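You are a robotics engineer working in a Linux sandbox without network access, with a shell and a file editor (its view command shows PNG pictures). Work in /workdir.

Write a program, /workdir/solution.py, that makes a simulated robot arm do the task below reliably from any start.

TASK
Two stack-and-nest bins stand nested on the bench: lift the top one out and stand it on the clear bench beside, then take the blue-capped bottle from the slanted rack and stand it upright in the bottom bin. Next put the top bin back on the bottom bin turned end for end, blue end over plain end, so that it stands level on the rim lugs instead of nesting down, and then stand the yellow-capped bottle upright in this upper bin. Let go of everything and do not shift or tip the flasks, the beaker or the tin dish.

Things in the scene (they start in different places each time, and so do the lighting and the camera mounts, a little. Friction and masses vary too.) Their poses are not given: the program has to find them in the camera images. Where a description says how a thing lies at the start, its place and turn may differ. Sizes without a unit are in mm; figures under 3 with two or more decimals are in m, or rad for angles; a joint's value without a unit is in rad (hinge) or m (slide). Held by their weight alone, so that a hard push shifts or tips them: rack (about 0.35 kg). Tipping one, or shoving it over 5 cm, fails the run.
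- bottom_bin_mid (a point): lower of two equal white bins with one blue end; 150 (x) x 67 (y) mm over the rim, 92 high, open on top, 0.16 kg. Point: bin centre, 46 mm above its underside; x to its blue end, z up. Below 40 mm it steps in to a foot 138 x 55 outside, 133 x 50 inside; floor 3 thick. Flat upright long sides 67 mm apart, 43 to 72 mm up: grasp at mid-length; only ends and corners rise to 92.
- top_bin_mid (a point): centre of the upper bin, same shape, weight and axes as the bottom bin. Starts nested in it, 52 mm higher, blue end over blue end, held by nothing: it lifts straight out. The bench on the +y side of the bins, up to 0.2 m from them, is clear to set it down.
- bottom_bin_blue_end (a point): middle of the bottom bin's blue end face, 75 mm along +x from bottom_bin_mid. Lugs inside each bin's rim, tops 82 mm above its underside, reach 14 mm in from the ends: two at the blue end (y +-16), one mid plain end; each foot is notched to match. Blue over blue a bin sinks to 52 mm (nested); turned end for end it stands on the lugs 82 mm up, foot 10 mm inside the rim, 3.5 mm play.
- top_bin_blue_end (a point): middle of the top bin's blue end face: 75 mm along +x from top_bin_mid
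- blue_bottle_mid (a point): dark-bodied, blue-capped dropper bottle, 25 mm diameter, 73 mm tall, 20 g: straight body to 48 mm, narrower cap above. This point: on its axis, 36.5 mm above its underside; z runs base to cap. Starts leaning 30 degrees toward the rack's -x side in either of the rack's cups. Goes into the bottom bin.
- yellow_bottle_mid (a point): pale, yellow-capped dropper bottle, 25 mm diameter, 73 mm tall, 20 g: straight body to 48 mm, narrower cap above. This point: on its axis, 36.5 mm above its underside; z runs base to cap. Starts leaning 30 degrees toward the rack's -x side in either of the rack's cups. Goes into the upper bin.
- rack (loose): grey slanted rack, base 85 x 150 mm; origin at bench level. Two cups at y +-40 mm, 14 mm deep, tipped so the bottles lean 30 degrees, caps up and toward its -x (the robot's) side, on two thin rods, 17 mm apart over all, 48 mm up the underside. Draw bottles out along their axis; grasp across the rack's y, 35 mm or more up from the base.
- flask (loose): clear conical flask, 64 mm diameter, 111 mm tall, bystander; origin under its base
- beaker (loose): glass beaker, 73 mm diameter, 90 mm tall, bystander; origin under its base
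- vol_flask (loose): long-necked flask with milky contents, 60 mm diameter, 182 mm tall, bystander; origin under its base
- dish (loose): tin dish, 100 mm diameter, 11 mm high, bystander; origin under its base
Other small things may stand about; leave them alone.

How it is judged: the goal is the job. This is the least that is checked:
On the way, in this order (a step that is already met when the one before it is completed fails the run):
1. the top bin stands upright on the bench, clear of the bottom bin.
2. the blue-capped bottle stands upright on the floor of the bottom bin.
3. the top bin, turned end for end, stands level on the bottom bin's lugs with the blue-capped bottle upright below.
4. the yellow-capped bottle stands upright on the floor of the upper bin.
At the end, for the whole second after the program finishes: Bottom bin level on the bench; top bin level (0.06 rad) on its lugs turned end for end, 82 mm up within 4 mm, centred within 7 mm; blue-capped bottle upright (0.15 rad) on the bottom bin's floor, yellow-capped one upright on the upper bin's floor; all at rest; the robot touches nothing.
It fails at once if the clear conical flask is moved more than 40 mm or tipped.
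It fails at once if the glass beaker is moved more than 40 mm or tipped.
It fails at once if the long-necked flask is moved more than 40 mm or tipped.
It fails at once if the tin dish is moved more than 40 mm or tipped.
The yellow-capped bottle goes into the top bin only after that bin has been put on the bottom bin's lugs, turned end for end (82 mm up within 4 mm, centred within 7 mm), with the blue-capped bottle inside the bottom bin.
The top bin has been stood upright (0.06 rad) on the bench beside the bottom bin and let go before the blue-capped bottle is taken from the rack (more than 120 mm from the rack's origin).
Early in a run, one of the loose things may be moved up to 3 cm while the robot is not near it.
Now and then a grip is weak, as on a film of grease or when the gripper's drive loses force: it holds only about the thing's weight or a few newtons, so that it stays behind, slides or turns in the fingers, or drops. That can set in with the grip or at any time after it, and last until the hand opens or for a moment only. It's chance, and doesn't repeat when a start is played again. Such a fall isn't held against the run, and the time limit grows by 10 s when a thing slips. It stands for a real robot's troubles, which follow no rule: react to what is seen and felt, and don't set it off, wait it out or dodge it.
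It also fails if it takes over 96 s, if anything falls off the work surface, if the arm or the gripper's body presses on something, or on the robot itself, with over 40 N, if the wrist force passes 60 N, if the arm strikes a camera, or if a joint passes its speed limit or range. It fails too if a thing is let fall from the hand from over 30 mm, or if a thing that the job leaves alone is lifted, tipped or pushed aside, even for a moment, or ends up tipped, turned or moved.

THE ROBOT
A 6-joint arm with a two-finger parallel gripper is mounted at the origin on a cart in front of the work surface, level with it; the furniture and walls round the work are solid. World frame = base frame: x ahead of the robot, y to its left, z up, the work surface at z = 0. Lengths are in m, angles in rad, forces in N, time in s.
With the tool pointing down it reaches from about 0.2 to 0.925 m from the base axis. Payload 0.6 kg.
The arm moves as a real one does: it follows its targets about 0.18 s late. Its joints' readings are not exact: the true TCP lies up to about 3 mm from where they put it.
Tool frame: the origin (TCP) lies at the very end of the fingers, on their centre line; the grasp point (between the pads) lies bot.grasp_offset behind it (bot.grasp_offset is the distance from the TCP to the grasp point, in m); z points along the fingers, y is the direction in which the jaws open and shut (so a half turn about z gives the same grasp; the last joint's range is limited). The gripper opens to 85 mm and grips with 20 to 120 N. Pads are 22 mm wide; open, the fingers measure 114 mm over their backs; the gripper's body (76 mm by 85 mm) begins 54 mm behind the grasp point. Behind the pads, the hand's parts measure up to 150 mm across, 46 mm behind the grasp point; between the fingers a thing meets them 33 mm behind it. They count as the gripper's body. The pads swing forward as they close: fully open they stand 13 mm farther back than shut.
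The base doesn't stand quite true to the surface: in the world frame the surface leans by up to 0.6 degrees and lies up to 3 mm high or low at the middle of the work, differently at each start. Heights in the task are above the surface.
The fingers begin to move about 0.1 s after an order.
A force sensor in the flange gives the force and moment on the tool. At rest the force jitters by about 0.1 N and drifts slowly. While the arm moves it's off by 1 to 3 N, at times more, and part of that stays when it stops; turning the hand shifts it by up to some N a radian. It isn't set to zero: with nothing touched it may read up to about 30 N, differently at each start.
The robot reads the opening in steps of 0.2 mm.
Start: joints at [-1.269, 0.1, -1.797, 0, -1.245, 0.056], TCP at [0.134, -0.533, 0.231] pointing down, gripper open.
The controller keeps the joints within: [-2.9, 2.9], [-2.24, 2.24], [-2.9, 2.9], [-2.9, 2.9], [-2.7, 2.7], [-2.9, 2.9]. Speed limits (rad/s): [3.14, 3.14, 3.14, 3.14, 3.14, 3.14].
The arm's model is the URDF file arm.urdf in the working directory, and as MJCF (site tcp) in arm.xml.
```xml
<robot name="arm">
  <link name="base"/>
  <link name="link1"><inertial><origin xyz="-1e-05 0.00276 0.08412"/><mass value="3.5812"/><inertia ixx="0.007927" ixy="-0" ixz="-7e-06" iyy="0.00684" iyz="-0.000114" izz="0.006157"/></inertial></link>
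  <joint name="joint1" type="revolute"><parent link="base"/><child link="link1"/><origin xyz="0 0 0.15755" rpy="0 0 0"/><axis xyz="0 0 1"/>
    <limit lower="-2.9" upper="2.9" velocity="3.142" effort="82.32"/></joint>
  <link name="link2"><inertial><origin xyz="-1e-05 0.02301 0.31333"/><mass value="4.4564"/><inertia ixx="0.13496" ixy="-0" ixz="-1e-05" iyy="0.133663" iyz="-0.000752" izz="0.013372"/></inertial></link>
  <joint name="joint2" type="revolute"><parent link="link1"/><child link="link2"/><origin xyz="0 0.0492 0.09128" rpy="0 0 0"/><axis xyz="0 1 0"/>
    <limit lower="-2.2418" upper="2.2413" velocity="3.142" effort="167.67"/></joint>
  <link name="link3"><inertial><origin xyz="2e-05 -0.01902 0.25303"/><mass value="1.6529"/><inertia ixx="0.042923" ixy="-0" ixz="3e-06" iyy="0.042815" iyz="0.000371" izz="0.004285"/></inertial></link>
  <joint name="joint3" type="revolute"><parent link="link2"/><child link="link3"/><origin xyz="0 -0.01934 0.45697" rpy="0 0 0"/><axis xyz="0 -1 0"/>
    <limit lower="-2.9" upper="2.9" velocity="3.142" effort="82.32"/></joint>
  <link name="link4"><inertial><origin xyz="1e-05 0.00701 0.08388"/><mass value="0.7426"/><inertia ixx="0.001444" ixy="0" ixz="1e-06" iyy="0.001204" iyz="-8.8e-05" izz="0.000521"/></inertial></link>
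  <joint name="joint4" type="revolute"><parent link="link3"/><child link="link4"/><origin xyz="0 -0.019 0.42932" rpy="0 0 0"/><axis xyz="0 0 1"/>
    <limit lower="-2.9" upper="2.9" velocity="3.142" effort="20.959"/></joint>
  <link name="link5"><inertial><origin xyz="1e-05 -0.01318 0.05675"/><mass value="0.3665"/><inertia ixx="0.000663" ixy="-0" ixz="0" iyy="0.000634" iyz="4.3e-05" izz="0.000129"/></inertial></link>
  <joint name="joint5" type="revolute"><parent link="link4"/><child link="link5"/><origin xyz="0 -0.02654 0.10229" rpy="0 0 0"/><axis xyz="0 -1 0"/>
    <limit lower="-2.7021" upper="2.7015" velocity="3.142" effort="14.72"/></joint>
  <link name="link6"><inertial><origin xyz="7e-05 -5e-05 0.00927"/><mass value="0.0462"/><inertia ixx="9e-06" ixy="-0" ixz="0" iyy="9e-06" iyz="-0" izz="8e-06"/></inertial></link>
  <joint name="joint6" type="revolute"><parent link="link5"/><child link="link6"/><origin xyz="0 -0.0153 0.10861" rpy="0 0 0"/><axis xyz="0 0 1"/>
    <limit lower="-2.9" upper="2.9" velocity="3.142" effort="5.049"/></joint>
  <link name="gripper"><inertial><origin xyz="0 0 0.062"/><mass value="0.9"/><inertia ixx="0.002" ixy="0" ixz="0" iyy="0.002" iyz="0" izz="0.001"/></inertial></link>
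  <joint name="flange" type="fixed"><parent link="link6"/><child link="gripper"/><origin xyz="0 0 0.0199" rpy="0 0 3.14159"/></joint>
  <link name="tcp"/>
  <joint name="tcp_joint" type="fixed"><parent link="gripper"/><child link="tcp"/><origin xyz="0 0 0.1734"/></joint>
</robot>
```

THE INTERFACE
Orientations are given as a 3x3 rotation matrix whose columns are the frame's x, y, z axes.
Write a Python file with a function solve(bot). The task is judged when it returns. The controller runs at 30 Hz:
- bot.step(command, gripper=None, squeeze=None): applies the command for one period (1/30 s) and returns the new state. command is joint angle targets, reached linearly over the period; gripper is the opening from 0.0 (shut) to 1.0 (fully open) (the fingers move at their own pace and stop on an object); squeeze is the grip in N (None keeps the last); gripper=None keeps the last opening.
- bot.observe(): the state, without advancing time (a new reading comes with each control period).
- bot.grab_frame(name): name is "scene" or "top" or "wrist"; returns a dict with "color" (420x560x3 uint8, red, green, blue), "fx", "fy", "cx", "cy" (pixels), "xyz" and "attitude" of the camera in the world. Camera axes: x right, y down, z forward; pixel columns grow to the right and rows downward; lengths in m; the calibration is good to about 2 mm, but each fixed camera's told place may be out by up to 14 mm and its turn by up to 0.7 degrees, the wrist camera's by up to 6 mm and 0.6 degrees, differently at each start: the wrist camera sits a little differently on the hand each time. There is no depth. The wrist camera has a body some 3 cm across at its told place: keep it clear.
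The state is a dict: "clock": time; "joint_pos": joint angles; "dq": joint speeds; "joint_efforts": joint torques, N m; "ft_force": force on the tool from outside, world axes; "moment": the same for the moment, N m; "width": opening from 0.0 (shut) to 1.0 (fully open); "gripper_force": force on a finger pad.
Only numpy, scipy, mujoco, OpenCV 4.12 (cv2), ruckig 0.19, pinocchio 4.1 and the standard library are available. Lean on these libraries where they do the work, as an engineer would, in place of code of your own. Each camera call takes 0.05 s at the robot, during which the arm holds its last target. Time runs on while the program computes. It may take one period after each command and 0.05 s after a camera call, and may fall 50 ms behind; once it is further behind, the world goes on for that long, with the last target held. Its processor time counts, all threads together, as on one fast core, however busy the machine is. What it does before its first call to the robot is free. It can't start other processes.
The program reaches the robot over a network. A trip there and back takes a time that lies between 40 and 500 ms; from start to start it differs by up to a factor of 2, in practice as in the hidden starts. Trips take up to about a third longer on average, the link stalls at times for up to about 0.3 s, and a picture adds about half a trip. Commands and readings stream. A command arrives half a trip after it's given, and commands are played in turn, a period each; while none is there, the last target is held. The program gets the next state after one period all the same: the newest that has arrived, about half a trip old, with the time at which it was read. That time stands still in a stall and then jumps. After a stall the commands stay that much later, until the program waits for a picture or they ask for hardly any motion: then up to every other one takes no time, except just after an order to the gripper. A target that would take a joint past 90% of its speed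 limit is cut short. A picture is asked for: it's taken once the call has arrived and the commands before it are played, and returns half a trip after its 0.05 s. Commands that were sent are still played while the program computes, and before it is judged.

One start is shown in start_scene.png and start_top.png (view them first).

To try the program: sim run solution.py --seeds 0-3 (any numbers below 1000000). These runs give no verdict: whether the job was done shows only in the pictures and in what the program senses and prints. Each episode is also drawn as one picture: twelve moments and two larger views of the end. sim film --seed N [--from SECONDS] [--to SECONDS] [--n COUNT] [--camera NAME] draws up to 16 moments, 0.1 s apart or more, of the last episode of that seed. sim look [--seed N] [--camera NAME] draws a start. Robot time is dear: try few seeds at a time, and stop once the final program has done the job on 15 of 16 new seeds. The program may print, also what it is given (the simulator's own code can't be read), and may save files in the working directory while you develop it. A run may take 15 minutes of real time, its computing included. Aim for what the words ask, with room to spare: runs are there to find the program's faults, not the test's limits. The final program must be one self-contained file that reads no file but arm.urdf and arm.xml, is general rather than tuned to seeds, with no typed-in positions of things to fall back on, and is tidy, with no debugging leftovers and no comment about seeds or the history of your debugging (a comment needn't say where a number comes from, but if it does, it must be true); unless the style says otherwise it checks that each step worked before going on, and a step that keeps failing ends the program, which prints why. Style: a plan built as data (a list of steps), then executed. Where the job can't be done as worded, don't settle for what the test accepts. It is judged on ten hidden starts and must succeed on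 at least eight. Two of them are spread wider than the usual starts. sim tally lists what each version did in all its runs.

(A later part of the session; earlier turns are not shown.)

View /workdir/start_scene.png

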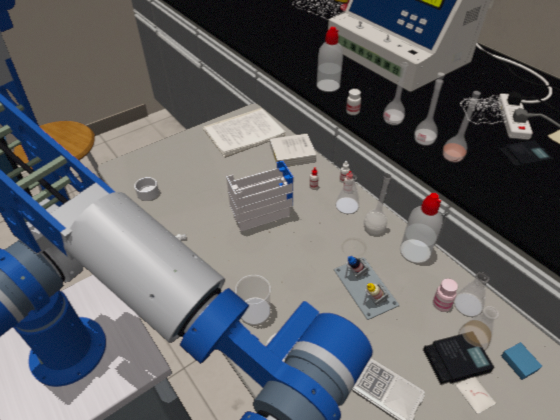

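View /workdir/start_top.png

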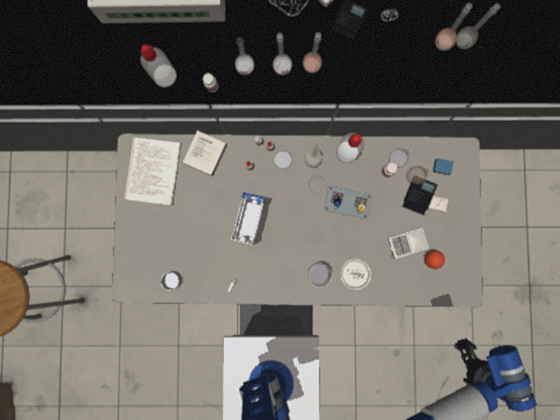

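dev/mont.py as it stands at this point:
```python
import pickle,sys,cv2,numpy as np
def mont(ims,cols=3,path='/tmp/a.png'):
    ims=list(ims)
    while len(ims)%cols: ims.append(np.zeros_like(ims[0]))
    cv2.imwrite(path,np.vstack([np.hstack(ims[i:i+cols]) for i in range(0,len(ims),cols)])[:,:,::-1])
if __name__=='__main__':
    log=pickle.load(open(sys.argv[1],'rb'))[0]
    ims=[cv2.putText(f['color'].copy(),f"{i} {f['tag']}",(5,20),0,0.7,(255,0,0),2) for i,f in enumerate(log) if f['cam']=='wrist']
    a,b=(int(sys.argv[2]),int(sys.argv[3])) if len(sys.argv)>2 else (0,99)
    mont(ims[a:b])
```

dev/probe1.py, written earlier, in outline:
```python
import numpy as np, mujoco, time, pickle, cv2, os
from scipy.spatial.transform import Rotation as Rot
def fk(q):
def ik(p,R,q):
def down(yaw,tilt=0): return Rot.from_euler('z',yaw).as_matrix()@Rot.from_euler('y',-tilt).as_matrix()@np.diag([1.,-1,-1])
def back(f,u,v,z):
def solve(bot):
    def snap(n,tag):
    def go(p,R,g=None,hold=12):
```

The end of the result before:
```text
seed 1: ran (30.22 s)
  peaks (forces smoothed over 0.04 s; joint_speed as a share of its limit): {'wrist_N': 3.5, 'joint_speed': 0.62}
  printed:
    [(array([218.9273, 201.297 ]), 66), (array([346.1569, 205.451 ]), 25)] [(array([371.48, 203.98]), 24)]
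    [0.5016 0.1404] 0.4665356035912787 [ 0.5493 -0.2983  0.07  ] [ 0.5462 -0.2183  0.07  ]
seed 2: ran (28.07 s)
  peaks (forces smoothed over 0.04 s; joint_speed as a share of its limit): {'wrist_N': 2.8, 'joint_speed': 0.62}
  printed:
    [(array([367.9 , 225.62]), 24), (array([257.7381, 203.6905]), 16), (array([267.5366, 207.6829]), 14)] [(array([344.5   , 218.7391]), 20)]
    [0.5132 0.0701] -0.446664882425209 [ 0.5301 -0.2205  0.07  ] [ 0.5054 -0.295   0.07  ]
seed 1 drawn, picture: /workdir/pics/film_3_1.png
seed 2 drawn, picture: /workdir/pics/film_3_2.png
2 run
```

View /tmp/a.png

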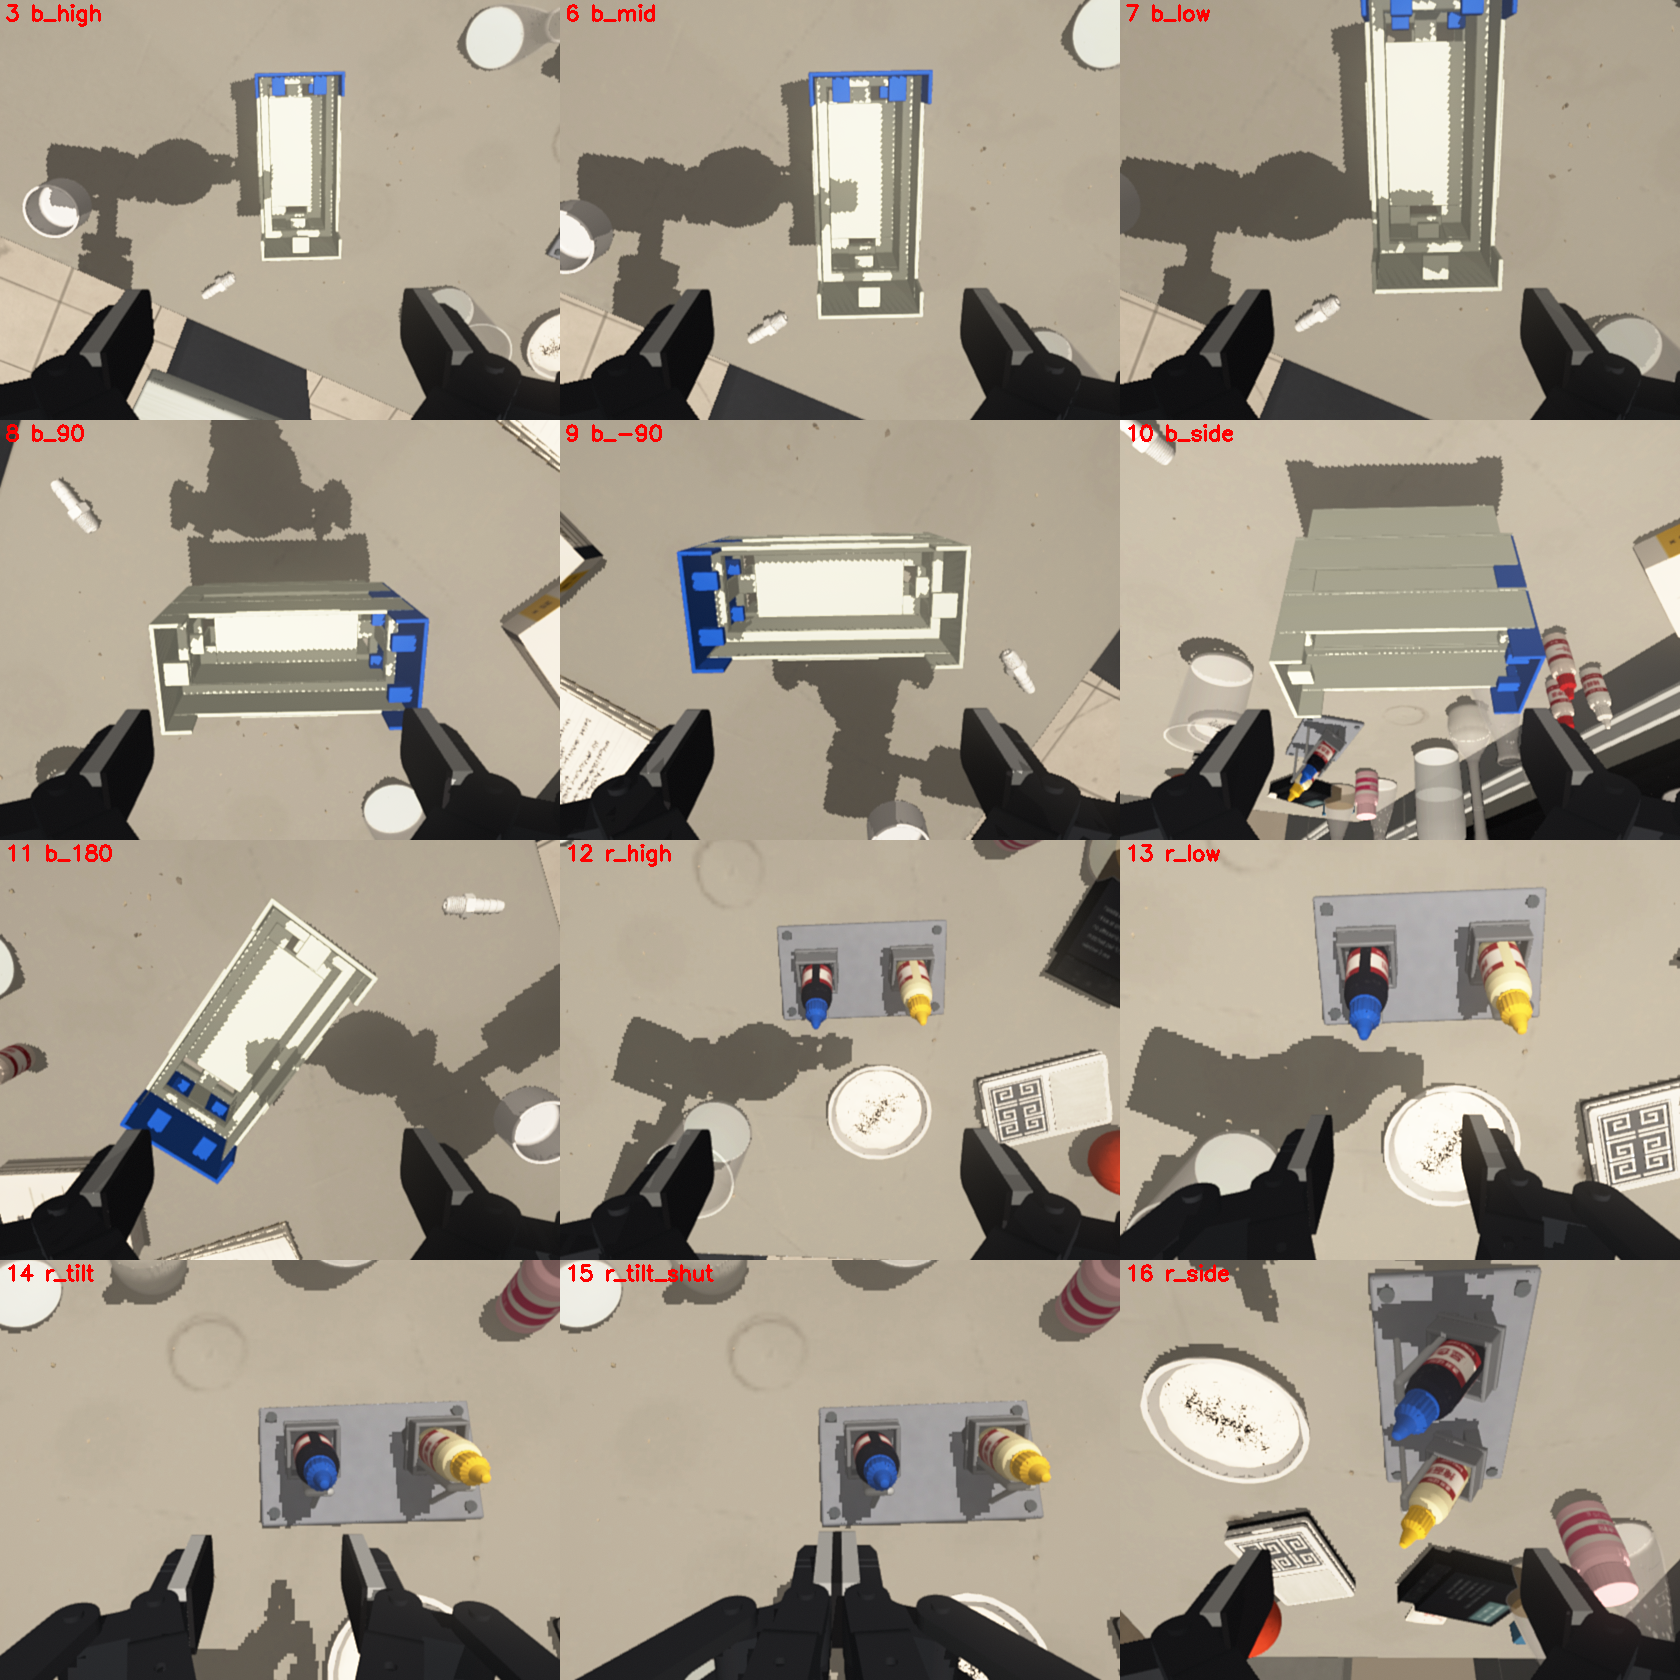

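```bash
cd /workdir; python3 dev/mont.py data/p1_1.pkl 1 13; python3 -c "
import pickle,cv2,sys
sys.path.append('dev')
from mont import mont
log=pickle.load(open('data/p1_0.pkl','rb'))[0]
r=lambda i,x,y:cv2.resize(log[i]['color'][y:y+280,x:x+330],None,fx=3,fy=3,interpolation=cv2.INTER_CUBIC)
mont([r(6,150,50),r(9,100,50),r(10,120,50),r(16,110,20)],2,'/tmp/b.png')
"
```

View /tmp/a.png

View /tmp/b.png

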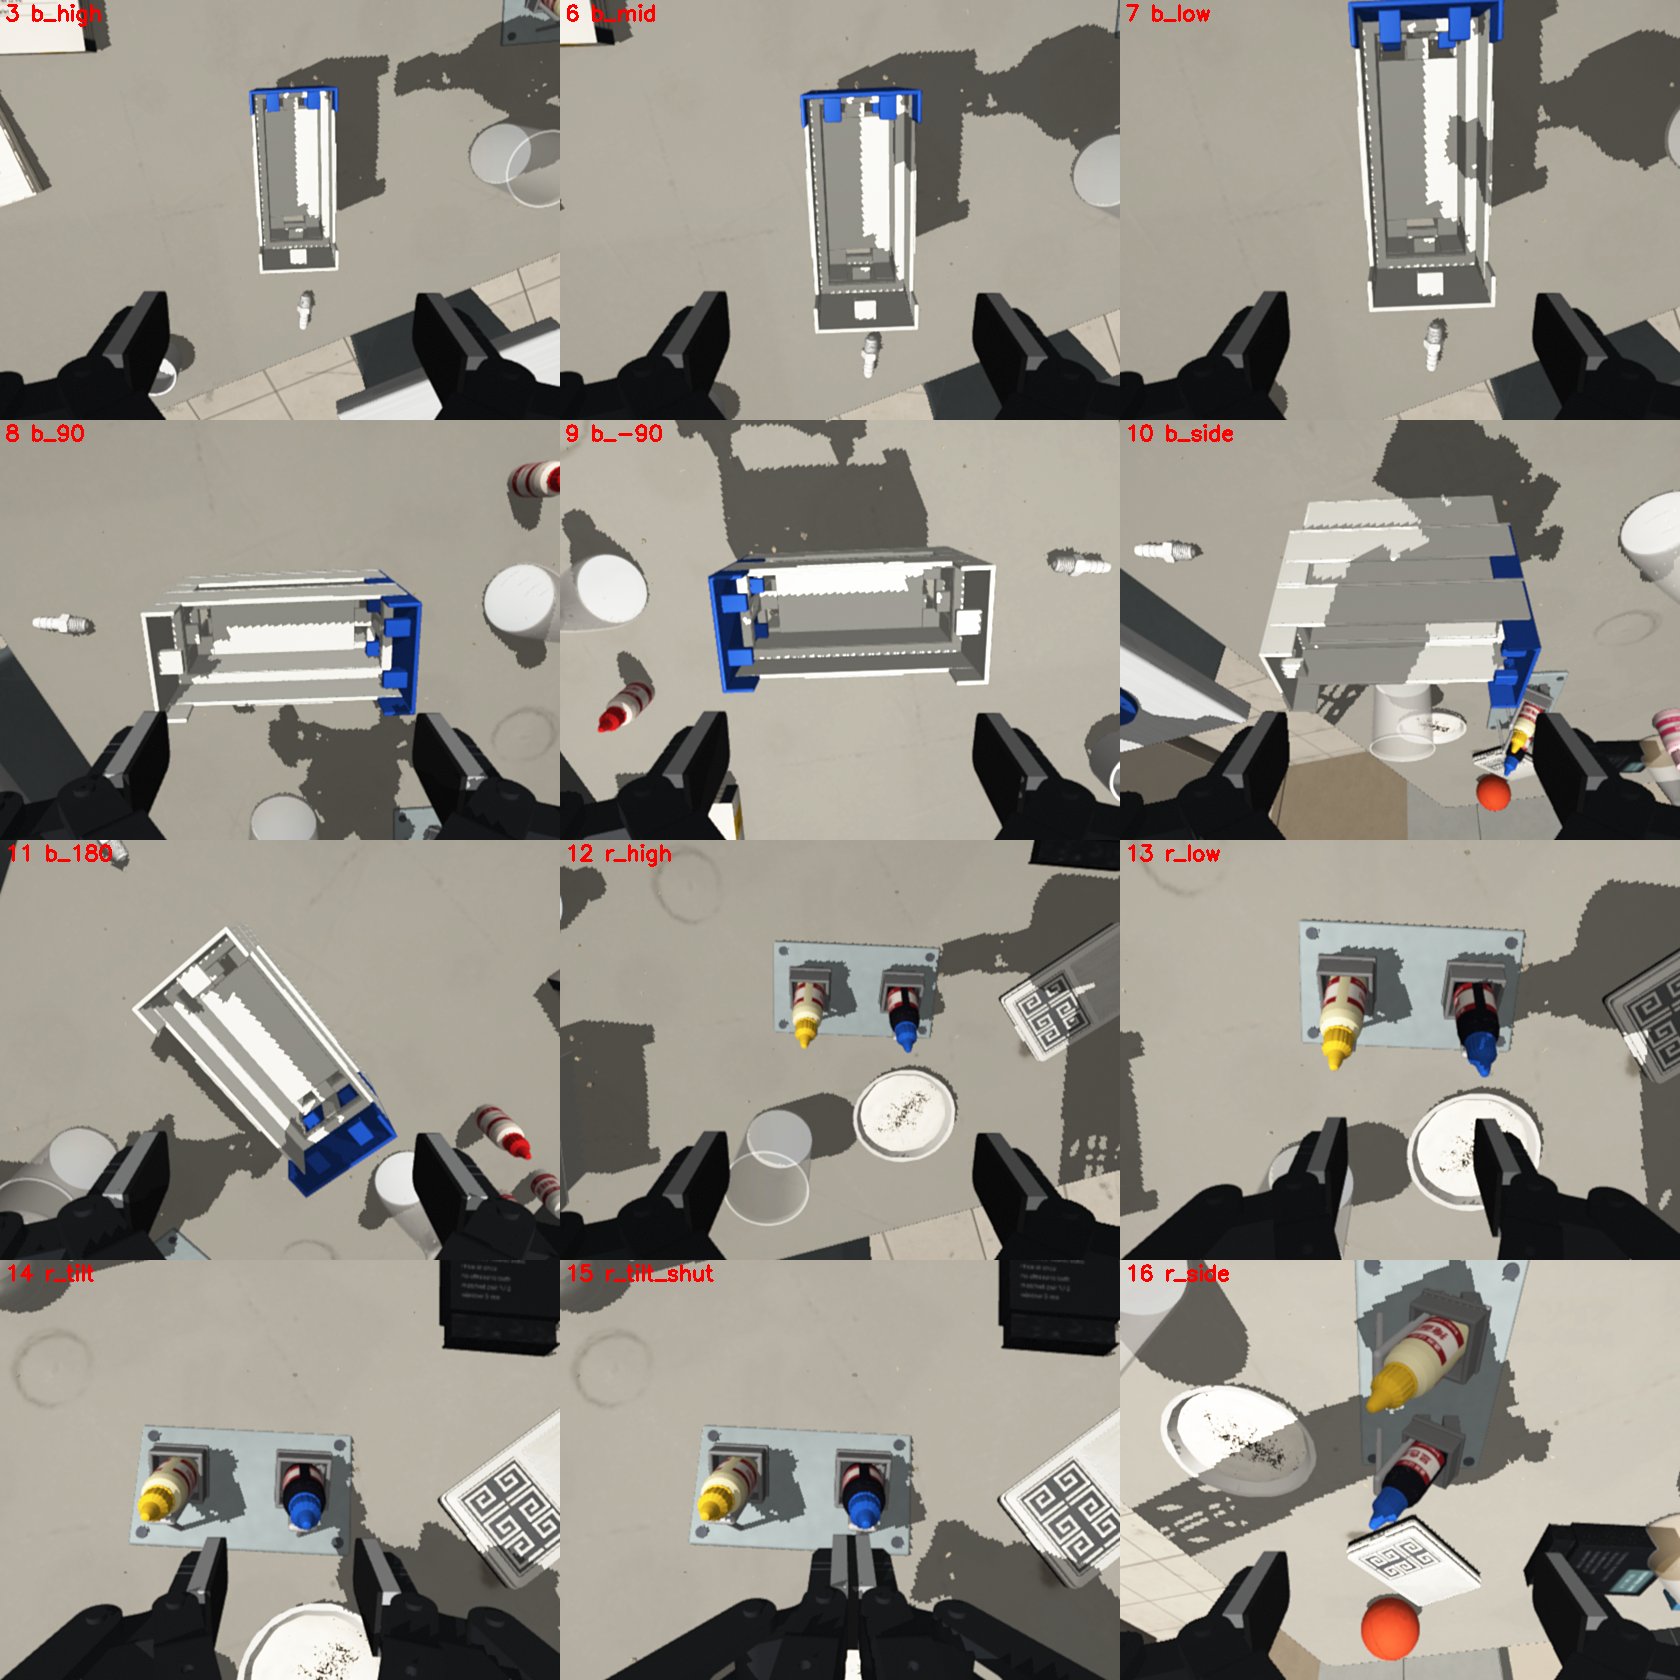

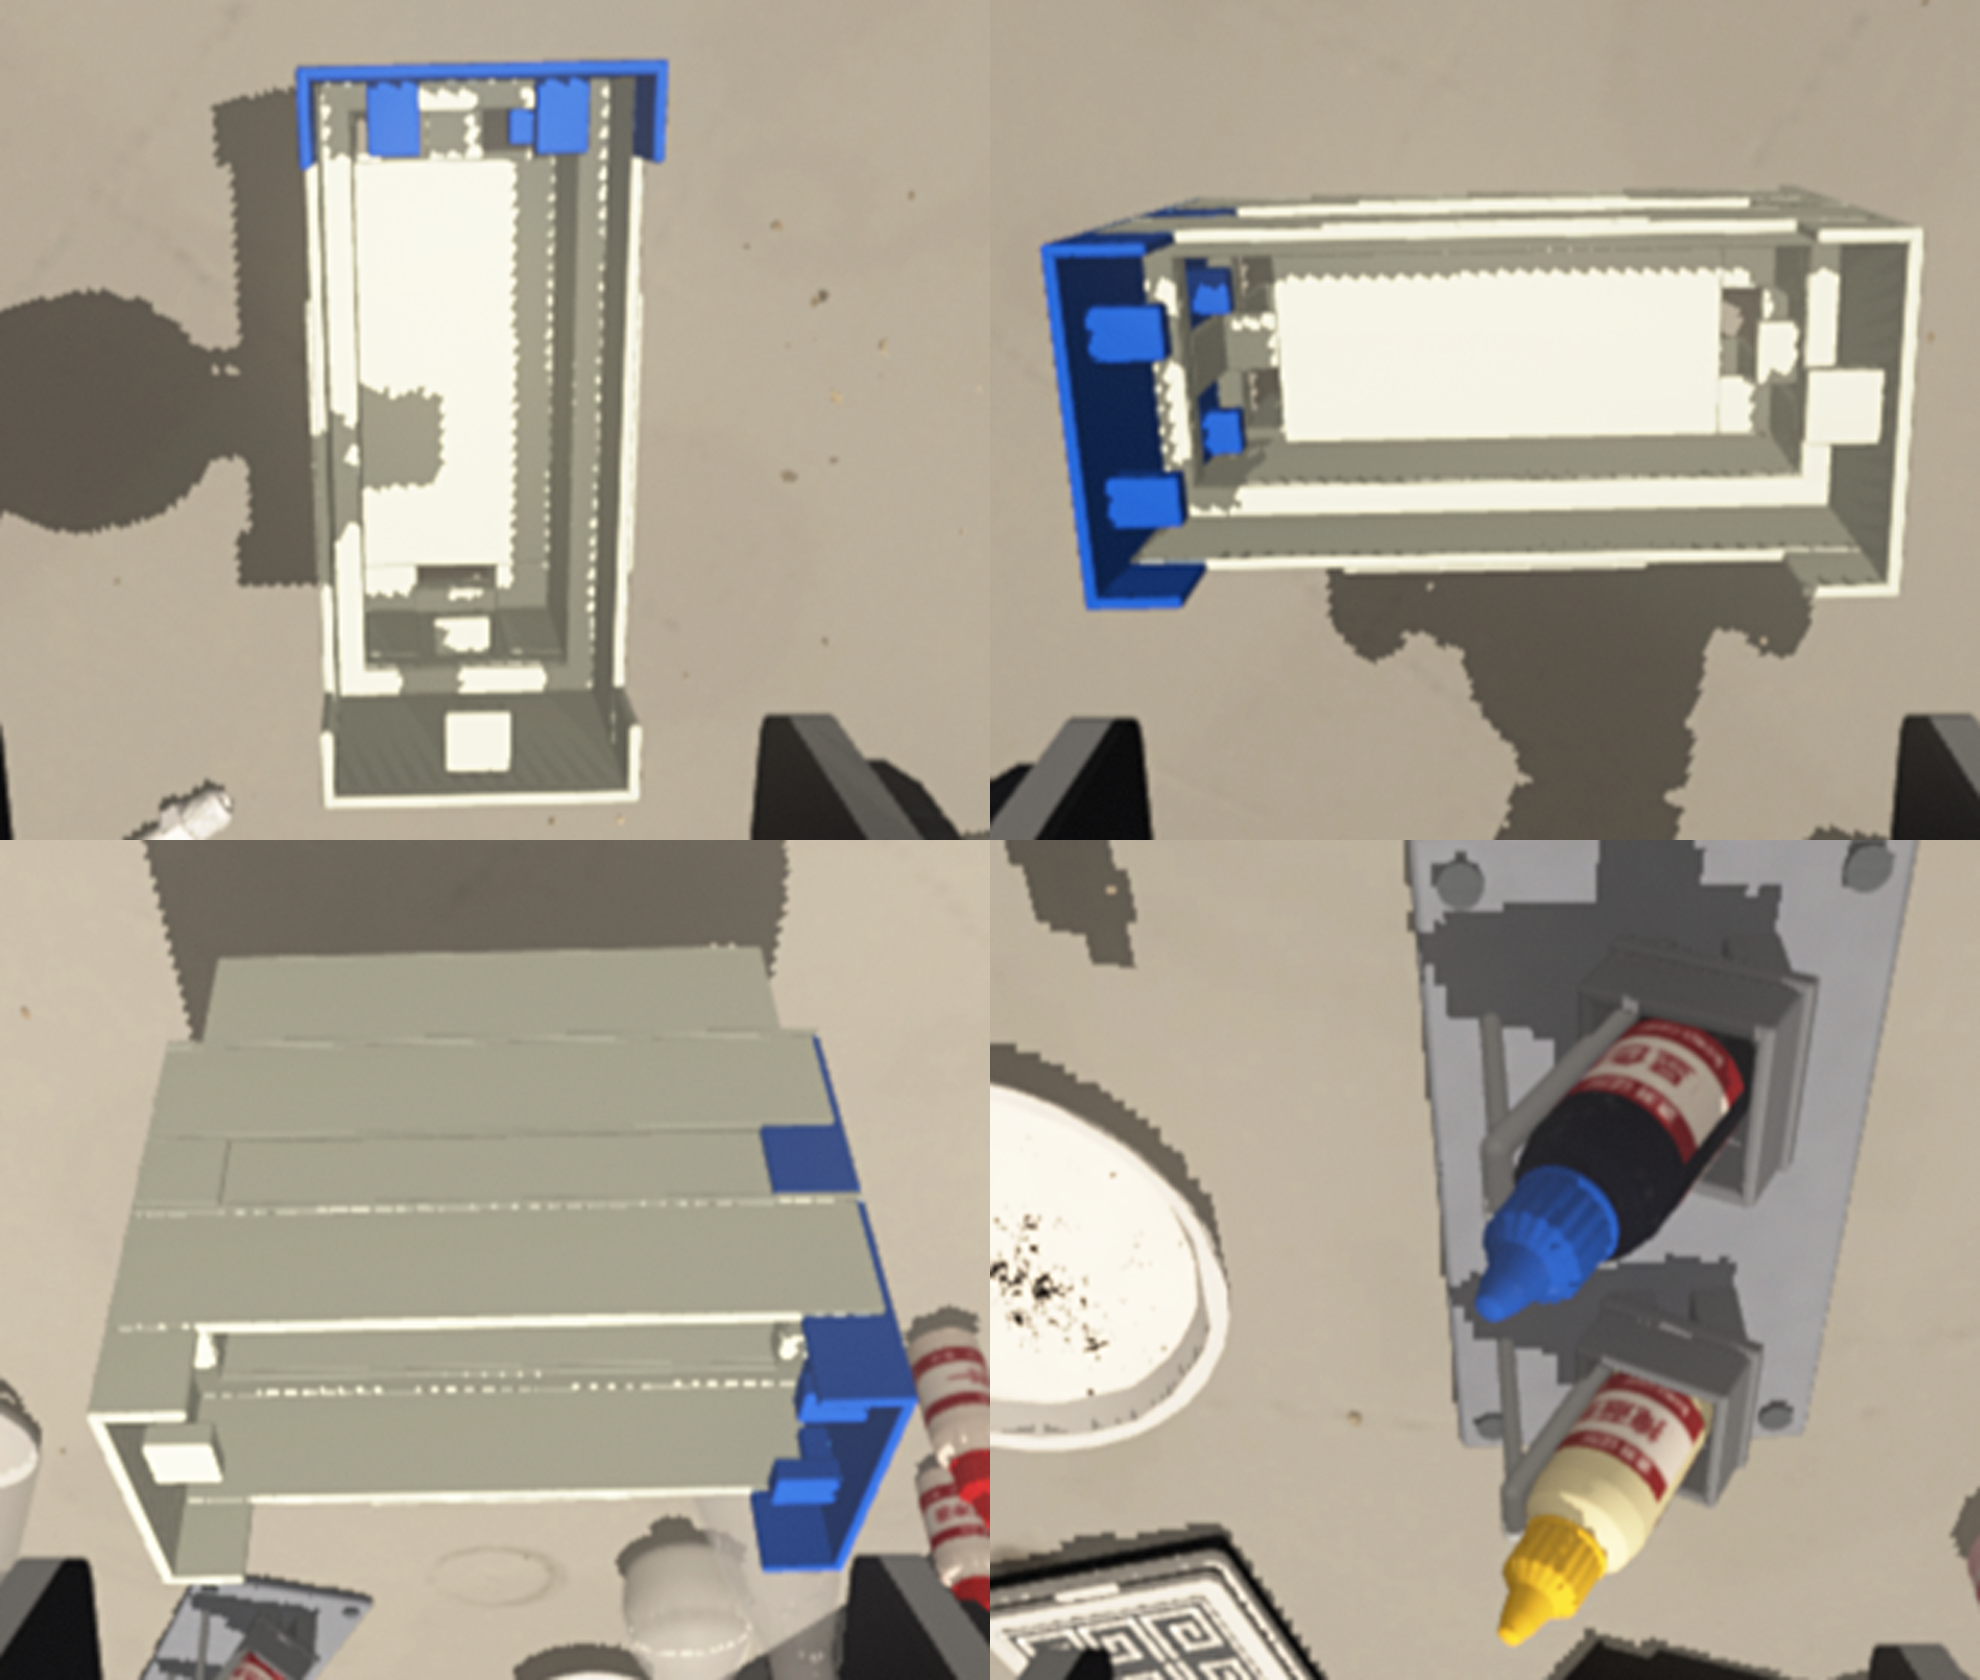

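```bash
cd /workdir; cat > dev/an1.py <<'E'
import pickle,sys,cv2,numpy as np,mujoco
sys.path.append('dev')
from probe1 import fk
from mont import mont
from scipy.spatial.transform import Rotation as Rot
np.set_printoptions(precision=4,suppress=True,linewidth=150)
ims=[]
for k in (0,1):
    log,tr=pickle.load(open(f'data/p1_{k}.pkl','rb'))
    for f in log:
        if f['cam']!='wrist': continue
        p,R=fk(f['state']['joint_pos'])
        print(f['tag'],f['fx'],f['cx'],f['cy'],R.T@(f['xyz']-p),Rot.from_matrix(R.T@f['attitude']).as_euler('xyz',degrees=True),f['state']['width'],f['state']['ft_force'],np.abs(f['state']['dq']).max())
    for i in (6,15): ims.append(cv2.resize((255*(log[i]['color'][250:420,60:500]/255.)**0.6).astype(np.uint8),None,fx=4,fy=4,interpolation=cv2.INTER_CUBIC))
    c=np.array([t[0] for t in tr]); q=np.array([t[1]['joint_pos'] for t in tr]); t=np.array([t[1]['clock'] for t in tr])
    for i in range(55,95,2): print(round(t[i],3),(c[i]-q[i])*1000, tr[i][1]['ft_force'])
mont(ims[:3],1)
E
python3 dev/an1.py
```

View /tmp/a.png

```text
start 422.4508953689052 279.3905585384804 207.14372336208604 [ 0.0738 -0.0044 -0.1426] [-16.8917   0.0254  89.9748] 0.9991803278688525 [  2.0144 -13.2434  -5.8743] 0.0014027934326197042
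b_high 422.4508953689052 279.3905585384804 207.14372336208604 [ 0.0738 -0.0044 -0.1426] [-16.8959   0.0249  89.9841] 0.9991803278688525 [ 1.949  -7.3879 -5.8554] 0.003980175532284705
b_mid 422.4508953689052 279.3905585384804 207.14372336208604 [ 0.0739 -0.0044 -0.1429] [-16.8762   0.0273  89.9749] 0.9991803278688525 [ 2.0773 -6.82   -5.8403] 0.0040650200435774116
b_low 422.4508953689052 279.3905585384804 207.14372336208604 [ 0.0739 -0.0044 -0.1427] [-16.885    0.0264  89.9751] 0.9991803278688525 [ 2.2396 -6.6991 -5.5435] 0.0033578152138149906
b_90 422.4508953689052 279.3905585384804 207.14372336208604 [ 0.0737 -0.0045 -0.1427] [-16.8924   0.0302  90.0068] 0.9991803278688525 [-2.9939 -7.8404 -5.7943] 0.0032017717678770267
b_-90 422.4508953689052 279.3905585384804 207.14372336208604 [ 0.0738 -0.0045 -0.1426] [-16.8916   0.0246  89.9698] 0.9991803278688525 [  3.0326 -12.4663  -6.3446] 0.0008994489080731311
b_side 422.4508953689052 279.3905585384804 207.14372336208604 [ 0.0738 -0.0044 -0.1427] [-16.8867   0.0258  89.9907] 0.9991803278688525 [-3.5647 -6.3517 -8.44  ] 0.001618675568680057
b_180 422.4508953689052 279.3905585384804 207.14372336208604 [ 0.0738 -0.0045 -0.1427] [-16.8935   0.0236  89.9696] 0.9991803278688525 [ -0.3404 -14.015   -5.6246] 0.001462950514342999
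r_high 422.4508953689052 279.3905585384804 207.14372336208604 [ 0.0737 -0.0045 -0.1427] [-16.8885   0.0268  89.9986] 0.9991803278688525 [ 3.507  -7.4964 -5.6179] 0.004025220934379049
r_low 422.4508953689052 279.3905585384804 207.14372336208604 [ 0.0739 -0.0044 -0.1428] [-16.8839   0.029   89.9734] 0.5494145199063232 [ 3.1721 -8.1918 -5.6609] 0.003886852836920337
r_tilt 422.4508953689052 279.3905585384804 207.14372336208604 [ 0.074  -0.0043 -0.1426] [-16.9203   0.0133  89.9729] 0.5494145199063232 [ 1.4507 -8.0928 -4.4945] 0.0070085152799528525
r_tilt_shut 422.4508953689052 279.3905585384804 207.14372336208604 [ 0.0738 -0.0044 -0.1426] [-16.8915   0.0255  89.9751] 0.0 [ 1.975  -7.8604 -4.8694] 0.0007328088151204842
r_side 422.4508953689052 279.3905585384804 207.14372336208604 [ 0.0736 -0.0043 -0.1428] [-16.878    0.0283  90.0544] 0.9991803278688525 [-1.8509 -5.0414 -8.1677] 0.004339690712511888
2.267 [363.3382 -15.5805 -15.9945   0.136    0.563  -43.6103] [ 6.5922 -8.3313 -4.7866]
2.333 [305.9922 -13.1766 -13.6032   0.1085   0.5865 -36.9917] [ 4.9445 -7.3754 -5.345 ]
2.4 [243.5843 -10.5521 -10.9793  -0.1512   0.623  -29.7444] [ 4.3181 -7.429  -4.4134]
2.467 [180.354   -7.8982  -8.3061  -0.2701   0.6582 -22.3758] [ 3.5387 -6.6629 -5.9633]
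2.542 [114.0451  -5.1215  -5.5063  -0.3077   0.6876 -14.6085] [ 2.5983 -4.9032 -5.7363]
2.6 [72.1085 -3.3666 -3.7335 -0.3073  0.6973 -9.674 ] [ 1.9542 -5.0959 -5.78  ]
2.667 [37.8013 -1.9372 -2.2738 -0.2975  0.7051 -5.5938] [ 2.2072 -5.736  -5.0227]
2.733 [17.3355 -1.1048 -1.4012 -0.2877  0.6937 -3.057 ] [ 1.6371 -6.3124 -5.8238]
2.8 [ 7.3473 -0.6831 -0.8868 -0.2675  0.5287 -1.6085] [ 2.2085 -6.4495 -5.7447]
2.867 [ 3.5178 -0.5    -0.5665 -0.253   0.3859 -0.8394] [ 2.2552 -6.6472 -5.7822]
2.933 [ 2.4778 -0.401  -0.3628 -0.2468  0.2954 -0.4373] [ 1.8837 -7.3005 -5.7634]
3.0 [ 2.3884 -0.3359 -0.2398 -0.2418  0.2217 -0.2371] [ 1.7267 -7.2799 -5.7258]
3.533 [ 0.4236  0.3301 -0.9676 -0.0395  1.3129 -0.0056] [ 2.2308 -6.9414 -5.9085]
3.592 [ 0.2441  2.293  -6.5339 -0.0382  8.837  -0.0044] [ 2.5447 -6.7995 -6.1843]
3.667 [  0.0864   6.5467 -18.2955  -0.0412  24.6019  -0.0057] [ 2.2653 -6.8101 -5.9292]
3.725 [  0.0093  12.9011 -34.8196  -0.033   46.487   -0.0072] [ 2.725 -6.705 -5.96 ]
3.792 [ -0.0563  19.7788 -52.1208  -0.0285  69.177   -0.0027] [ 2.4925 -6.6883 -5.016 ]
3.858 [ -0.0938  24.7941 -65.6356   0.0573  86.8821   0.0007] [ 2.0598 -6.8604 -4.7779]
3.925 [ -0.0965  26.653  -71.3181   0.1195  94.6     -0.0031] [ 2.0198 -6.9453 -5.5295]
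3.992 [ -0.1013  25.1664 -67.8096   0.1165  90.6684  -0.0012] [ 1.4324 -6.7926 -5.6152]
start 422.4508953689052 279.3905585384804 207.14372336208604 [ 0.0738 -0.0044 -0.1426] [-16.8917   0.0252  89.9751] 0.9991803278688525 [ -0.3592  -5.197  -19.9265] 0.0004614402634021316
b_high 422.4508953689052 279.3905585384804 207.14372336208604 [ 0.0738 -0.0044 -0.1426] [-16.895    0.028   89.9681] 0.9991803278688525 [ -0.4807  -4.5912 -20.1667] 0.0019960541057386883
b_mid 422.4508953689052 279.3905585384804 207.14372336208604 [ 0.0738 -0.0045 -0.143 ] [-16.8767   0.0141  89.975 ] 0.9991803278688525 [ -0.2157  -3.8782 -19.3956] 0.003376994176087049
b_low 422.4508953689052 279.3905585384804 207.14372336208604 [ 0.0739 -0.0045 -0.1428] [-16.8859   0.0205  89.9716] 0.9991803278688525 [ -0.4123  -4.0378 -19.1069] 0.002568760165861108
b_90 422.4508953689052 279.3905585384804 207.14372336208604 [ 0.0738 -0.0045 -0.1427] [-16.8889   0.0293  89.9843] 0.9991803278688525 [ -2.724   -2.8709 -19.8003] 0.0024020425336265514
b_-90 422.4508953689052 279.3905585384804 207.14372336208604 [ 0.0738 -0.0045 -0.1426] [-16.8915   0.0252  89.9562] 0.9991803278688525 [ -1.6413  -5.8105 -19.8759] 0.0016738074423770797
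b_side 422.4508953689052 279.3905585384804 207.14372336208604 [ 0.0737 -0.0044 -0.1426] [-16.8867   0.0224  89.9879] 0.9991803278688525 [ -2.3179  -3.3568 -20.3674] 0.0008439507631532723
b_180 422.4508953689052 279.3905585384804 207.14372336208604 [ 0.074  -0.0043 -0.1427] [-16.8966   0.0295  90.0065] 0.9991803278688525 [ -3.2979  -4.3346 -19.9124] 0.002686533109386011
r_high 422.4508953689052 279.3905585384804 207.14372336208604 [ 0.0736 -0.0043 -0.1426] [-16.8933   0.0257  90.1577] 0.9991803278688525 [ -0.2522  -3.2744 -19.9786] 0.01964896435914667
r_low 422.4508953689052 279.3905585384804 207.14372336208604 [ 0.0739 -0.0045 -0.1429] [-16.8813   0.0265  89.9719] 0.5494145199063232 [ -0.4002  -4.2837 -19.6908] 0.005155791899497536
r_tilt 422.4508953689052 279.3905585384804 207.14372336208604 [ 0.074  -0.0044 -0.1426] [-16.929    0.0154  89.9807] 0.5494145199063232 [ -0.9366  -3.2691 -19.4139] 0.006643728095114988
r_tilt_shut 422.4508953689052 279.3905585384804 207.14372336208604 [ 0.0738 -0.0044 -0.1426] [-16.8916   0.0254  89.9748] 0.0 [ -0.7594  -3.2769 -18.9897] 0.0013625270131288794
r_side 422.4508953689052 279.3905585384804 207.14372336208604 [ 0.0737 -0.0042 -0.1428] [-16.841    0.0042  90.1522] 0.9991803278688525 [ -3.3824  -4.0319 -20.3398] 0.01330003560580217
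2.333 [287.7656 -14.7366 -15.1445  -0.0812   0.6139 116.6268] [  1.6512  -2.5834 -20.817 ]
2.4 [216.9598 -11.1929 -11.5998  -0.2909   0.6471  89.0311] [ -0.8815  -1.975  -19.4704]
2.475 [140.1137  -7.3455  -7.7429  -0.3888   0.6773  58.9374] [ -0.9329  -2.8977 -20.3773]
2.533 [90.2105 -4.8456 -5.2267 -0.4047  0.6898 39.3022] [ -0.4123  -2.3495 -19.7334]
2.608 [44.4138 -2.5577 -2.9108 -0.3973  0.7072 21.1183] [ -0.7007  -2.3228 -20.2964]
2.667 [22.8235 -1.4944 -1.8182 -0.3822  0.7113 12.3194] [ -1.5921  -3.0065 -20.3334]
2.733 [ 9.6274 -0.8557 -1.1011 -0.3633  0.6017  6.3695] [  0.3315  -3.141  -20.8192]
2.8 [ 4.2797 -0.5857 -0.6937 -0.3456  0.4232  3.2087] [ -0.6865  -3.7812 -20.1466]
2.867 [ 2.6757 -0.4703 -0.4394 -0.3392  0.323   1.5941] [ -0.9937  -4.3153 -20.068 ]
2.933 [ 2.473  -0.3975 -0.2853 -0.3325  0.2436  0.7826] [ -0.645   -4.3271 -20.5641]
3.517 [ 0.3464  0.3286 -0.972  -0.1031  1.3109 -0.0004] [  0.3301  -4.4052 -19.7923]
3.592 [ 0.1495  2.2996 -6.5437 -0.1063  8.856  -0.0009] [  0.1463  -4.9182 -19.7918]
3.65 [  0.044    6.5559 -18.5425   0.011   25.0482  -0.0021] [ -0.1389  -4.7822 -19.7711]
3.717 [ -0.0261  12.9234 -35.7512   0.0823  47.9881  -0.0002] [ -0.5758  -4.8622 -19.4137]
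3.792 [ -0.0716  20.1358 -53.5045   0.0881  71.1007   0.0005] [ -0.7018  -4.1788 -18.6125]
3.858 [ -0.0993  25.4823 -67.5572   0.0903  89.3645  -0.0002] [ -0.4468  -4.5152 -17.932 ]
3.925 [ -0.1042  27.5706 -73.6798   0.0885  97.7171  -0.0021] [ -0.2354  -3.5131 -18.2681]
3.992 [ -0.102   26.1676 -70.4315   0.0859  94.1538   0.0039] [  0.1373  -3.4323 -19.2139]
4.05 [ -0.1022  22.7362 -61.2913   0.0843  82.6545   0.0004] [  0.8772  -4.7027 -20.0726]
4.117 [ -0.0981  16.3977 -43.921    0.0812  60.2654  -0.0019] [ -1.0876  -4.4292 -19.3887]
```

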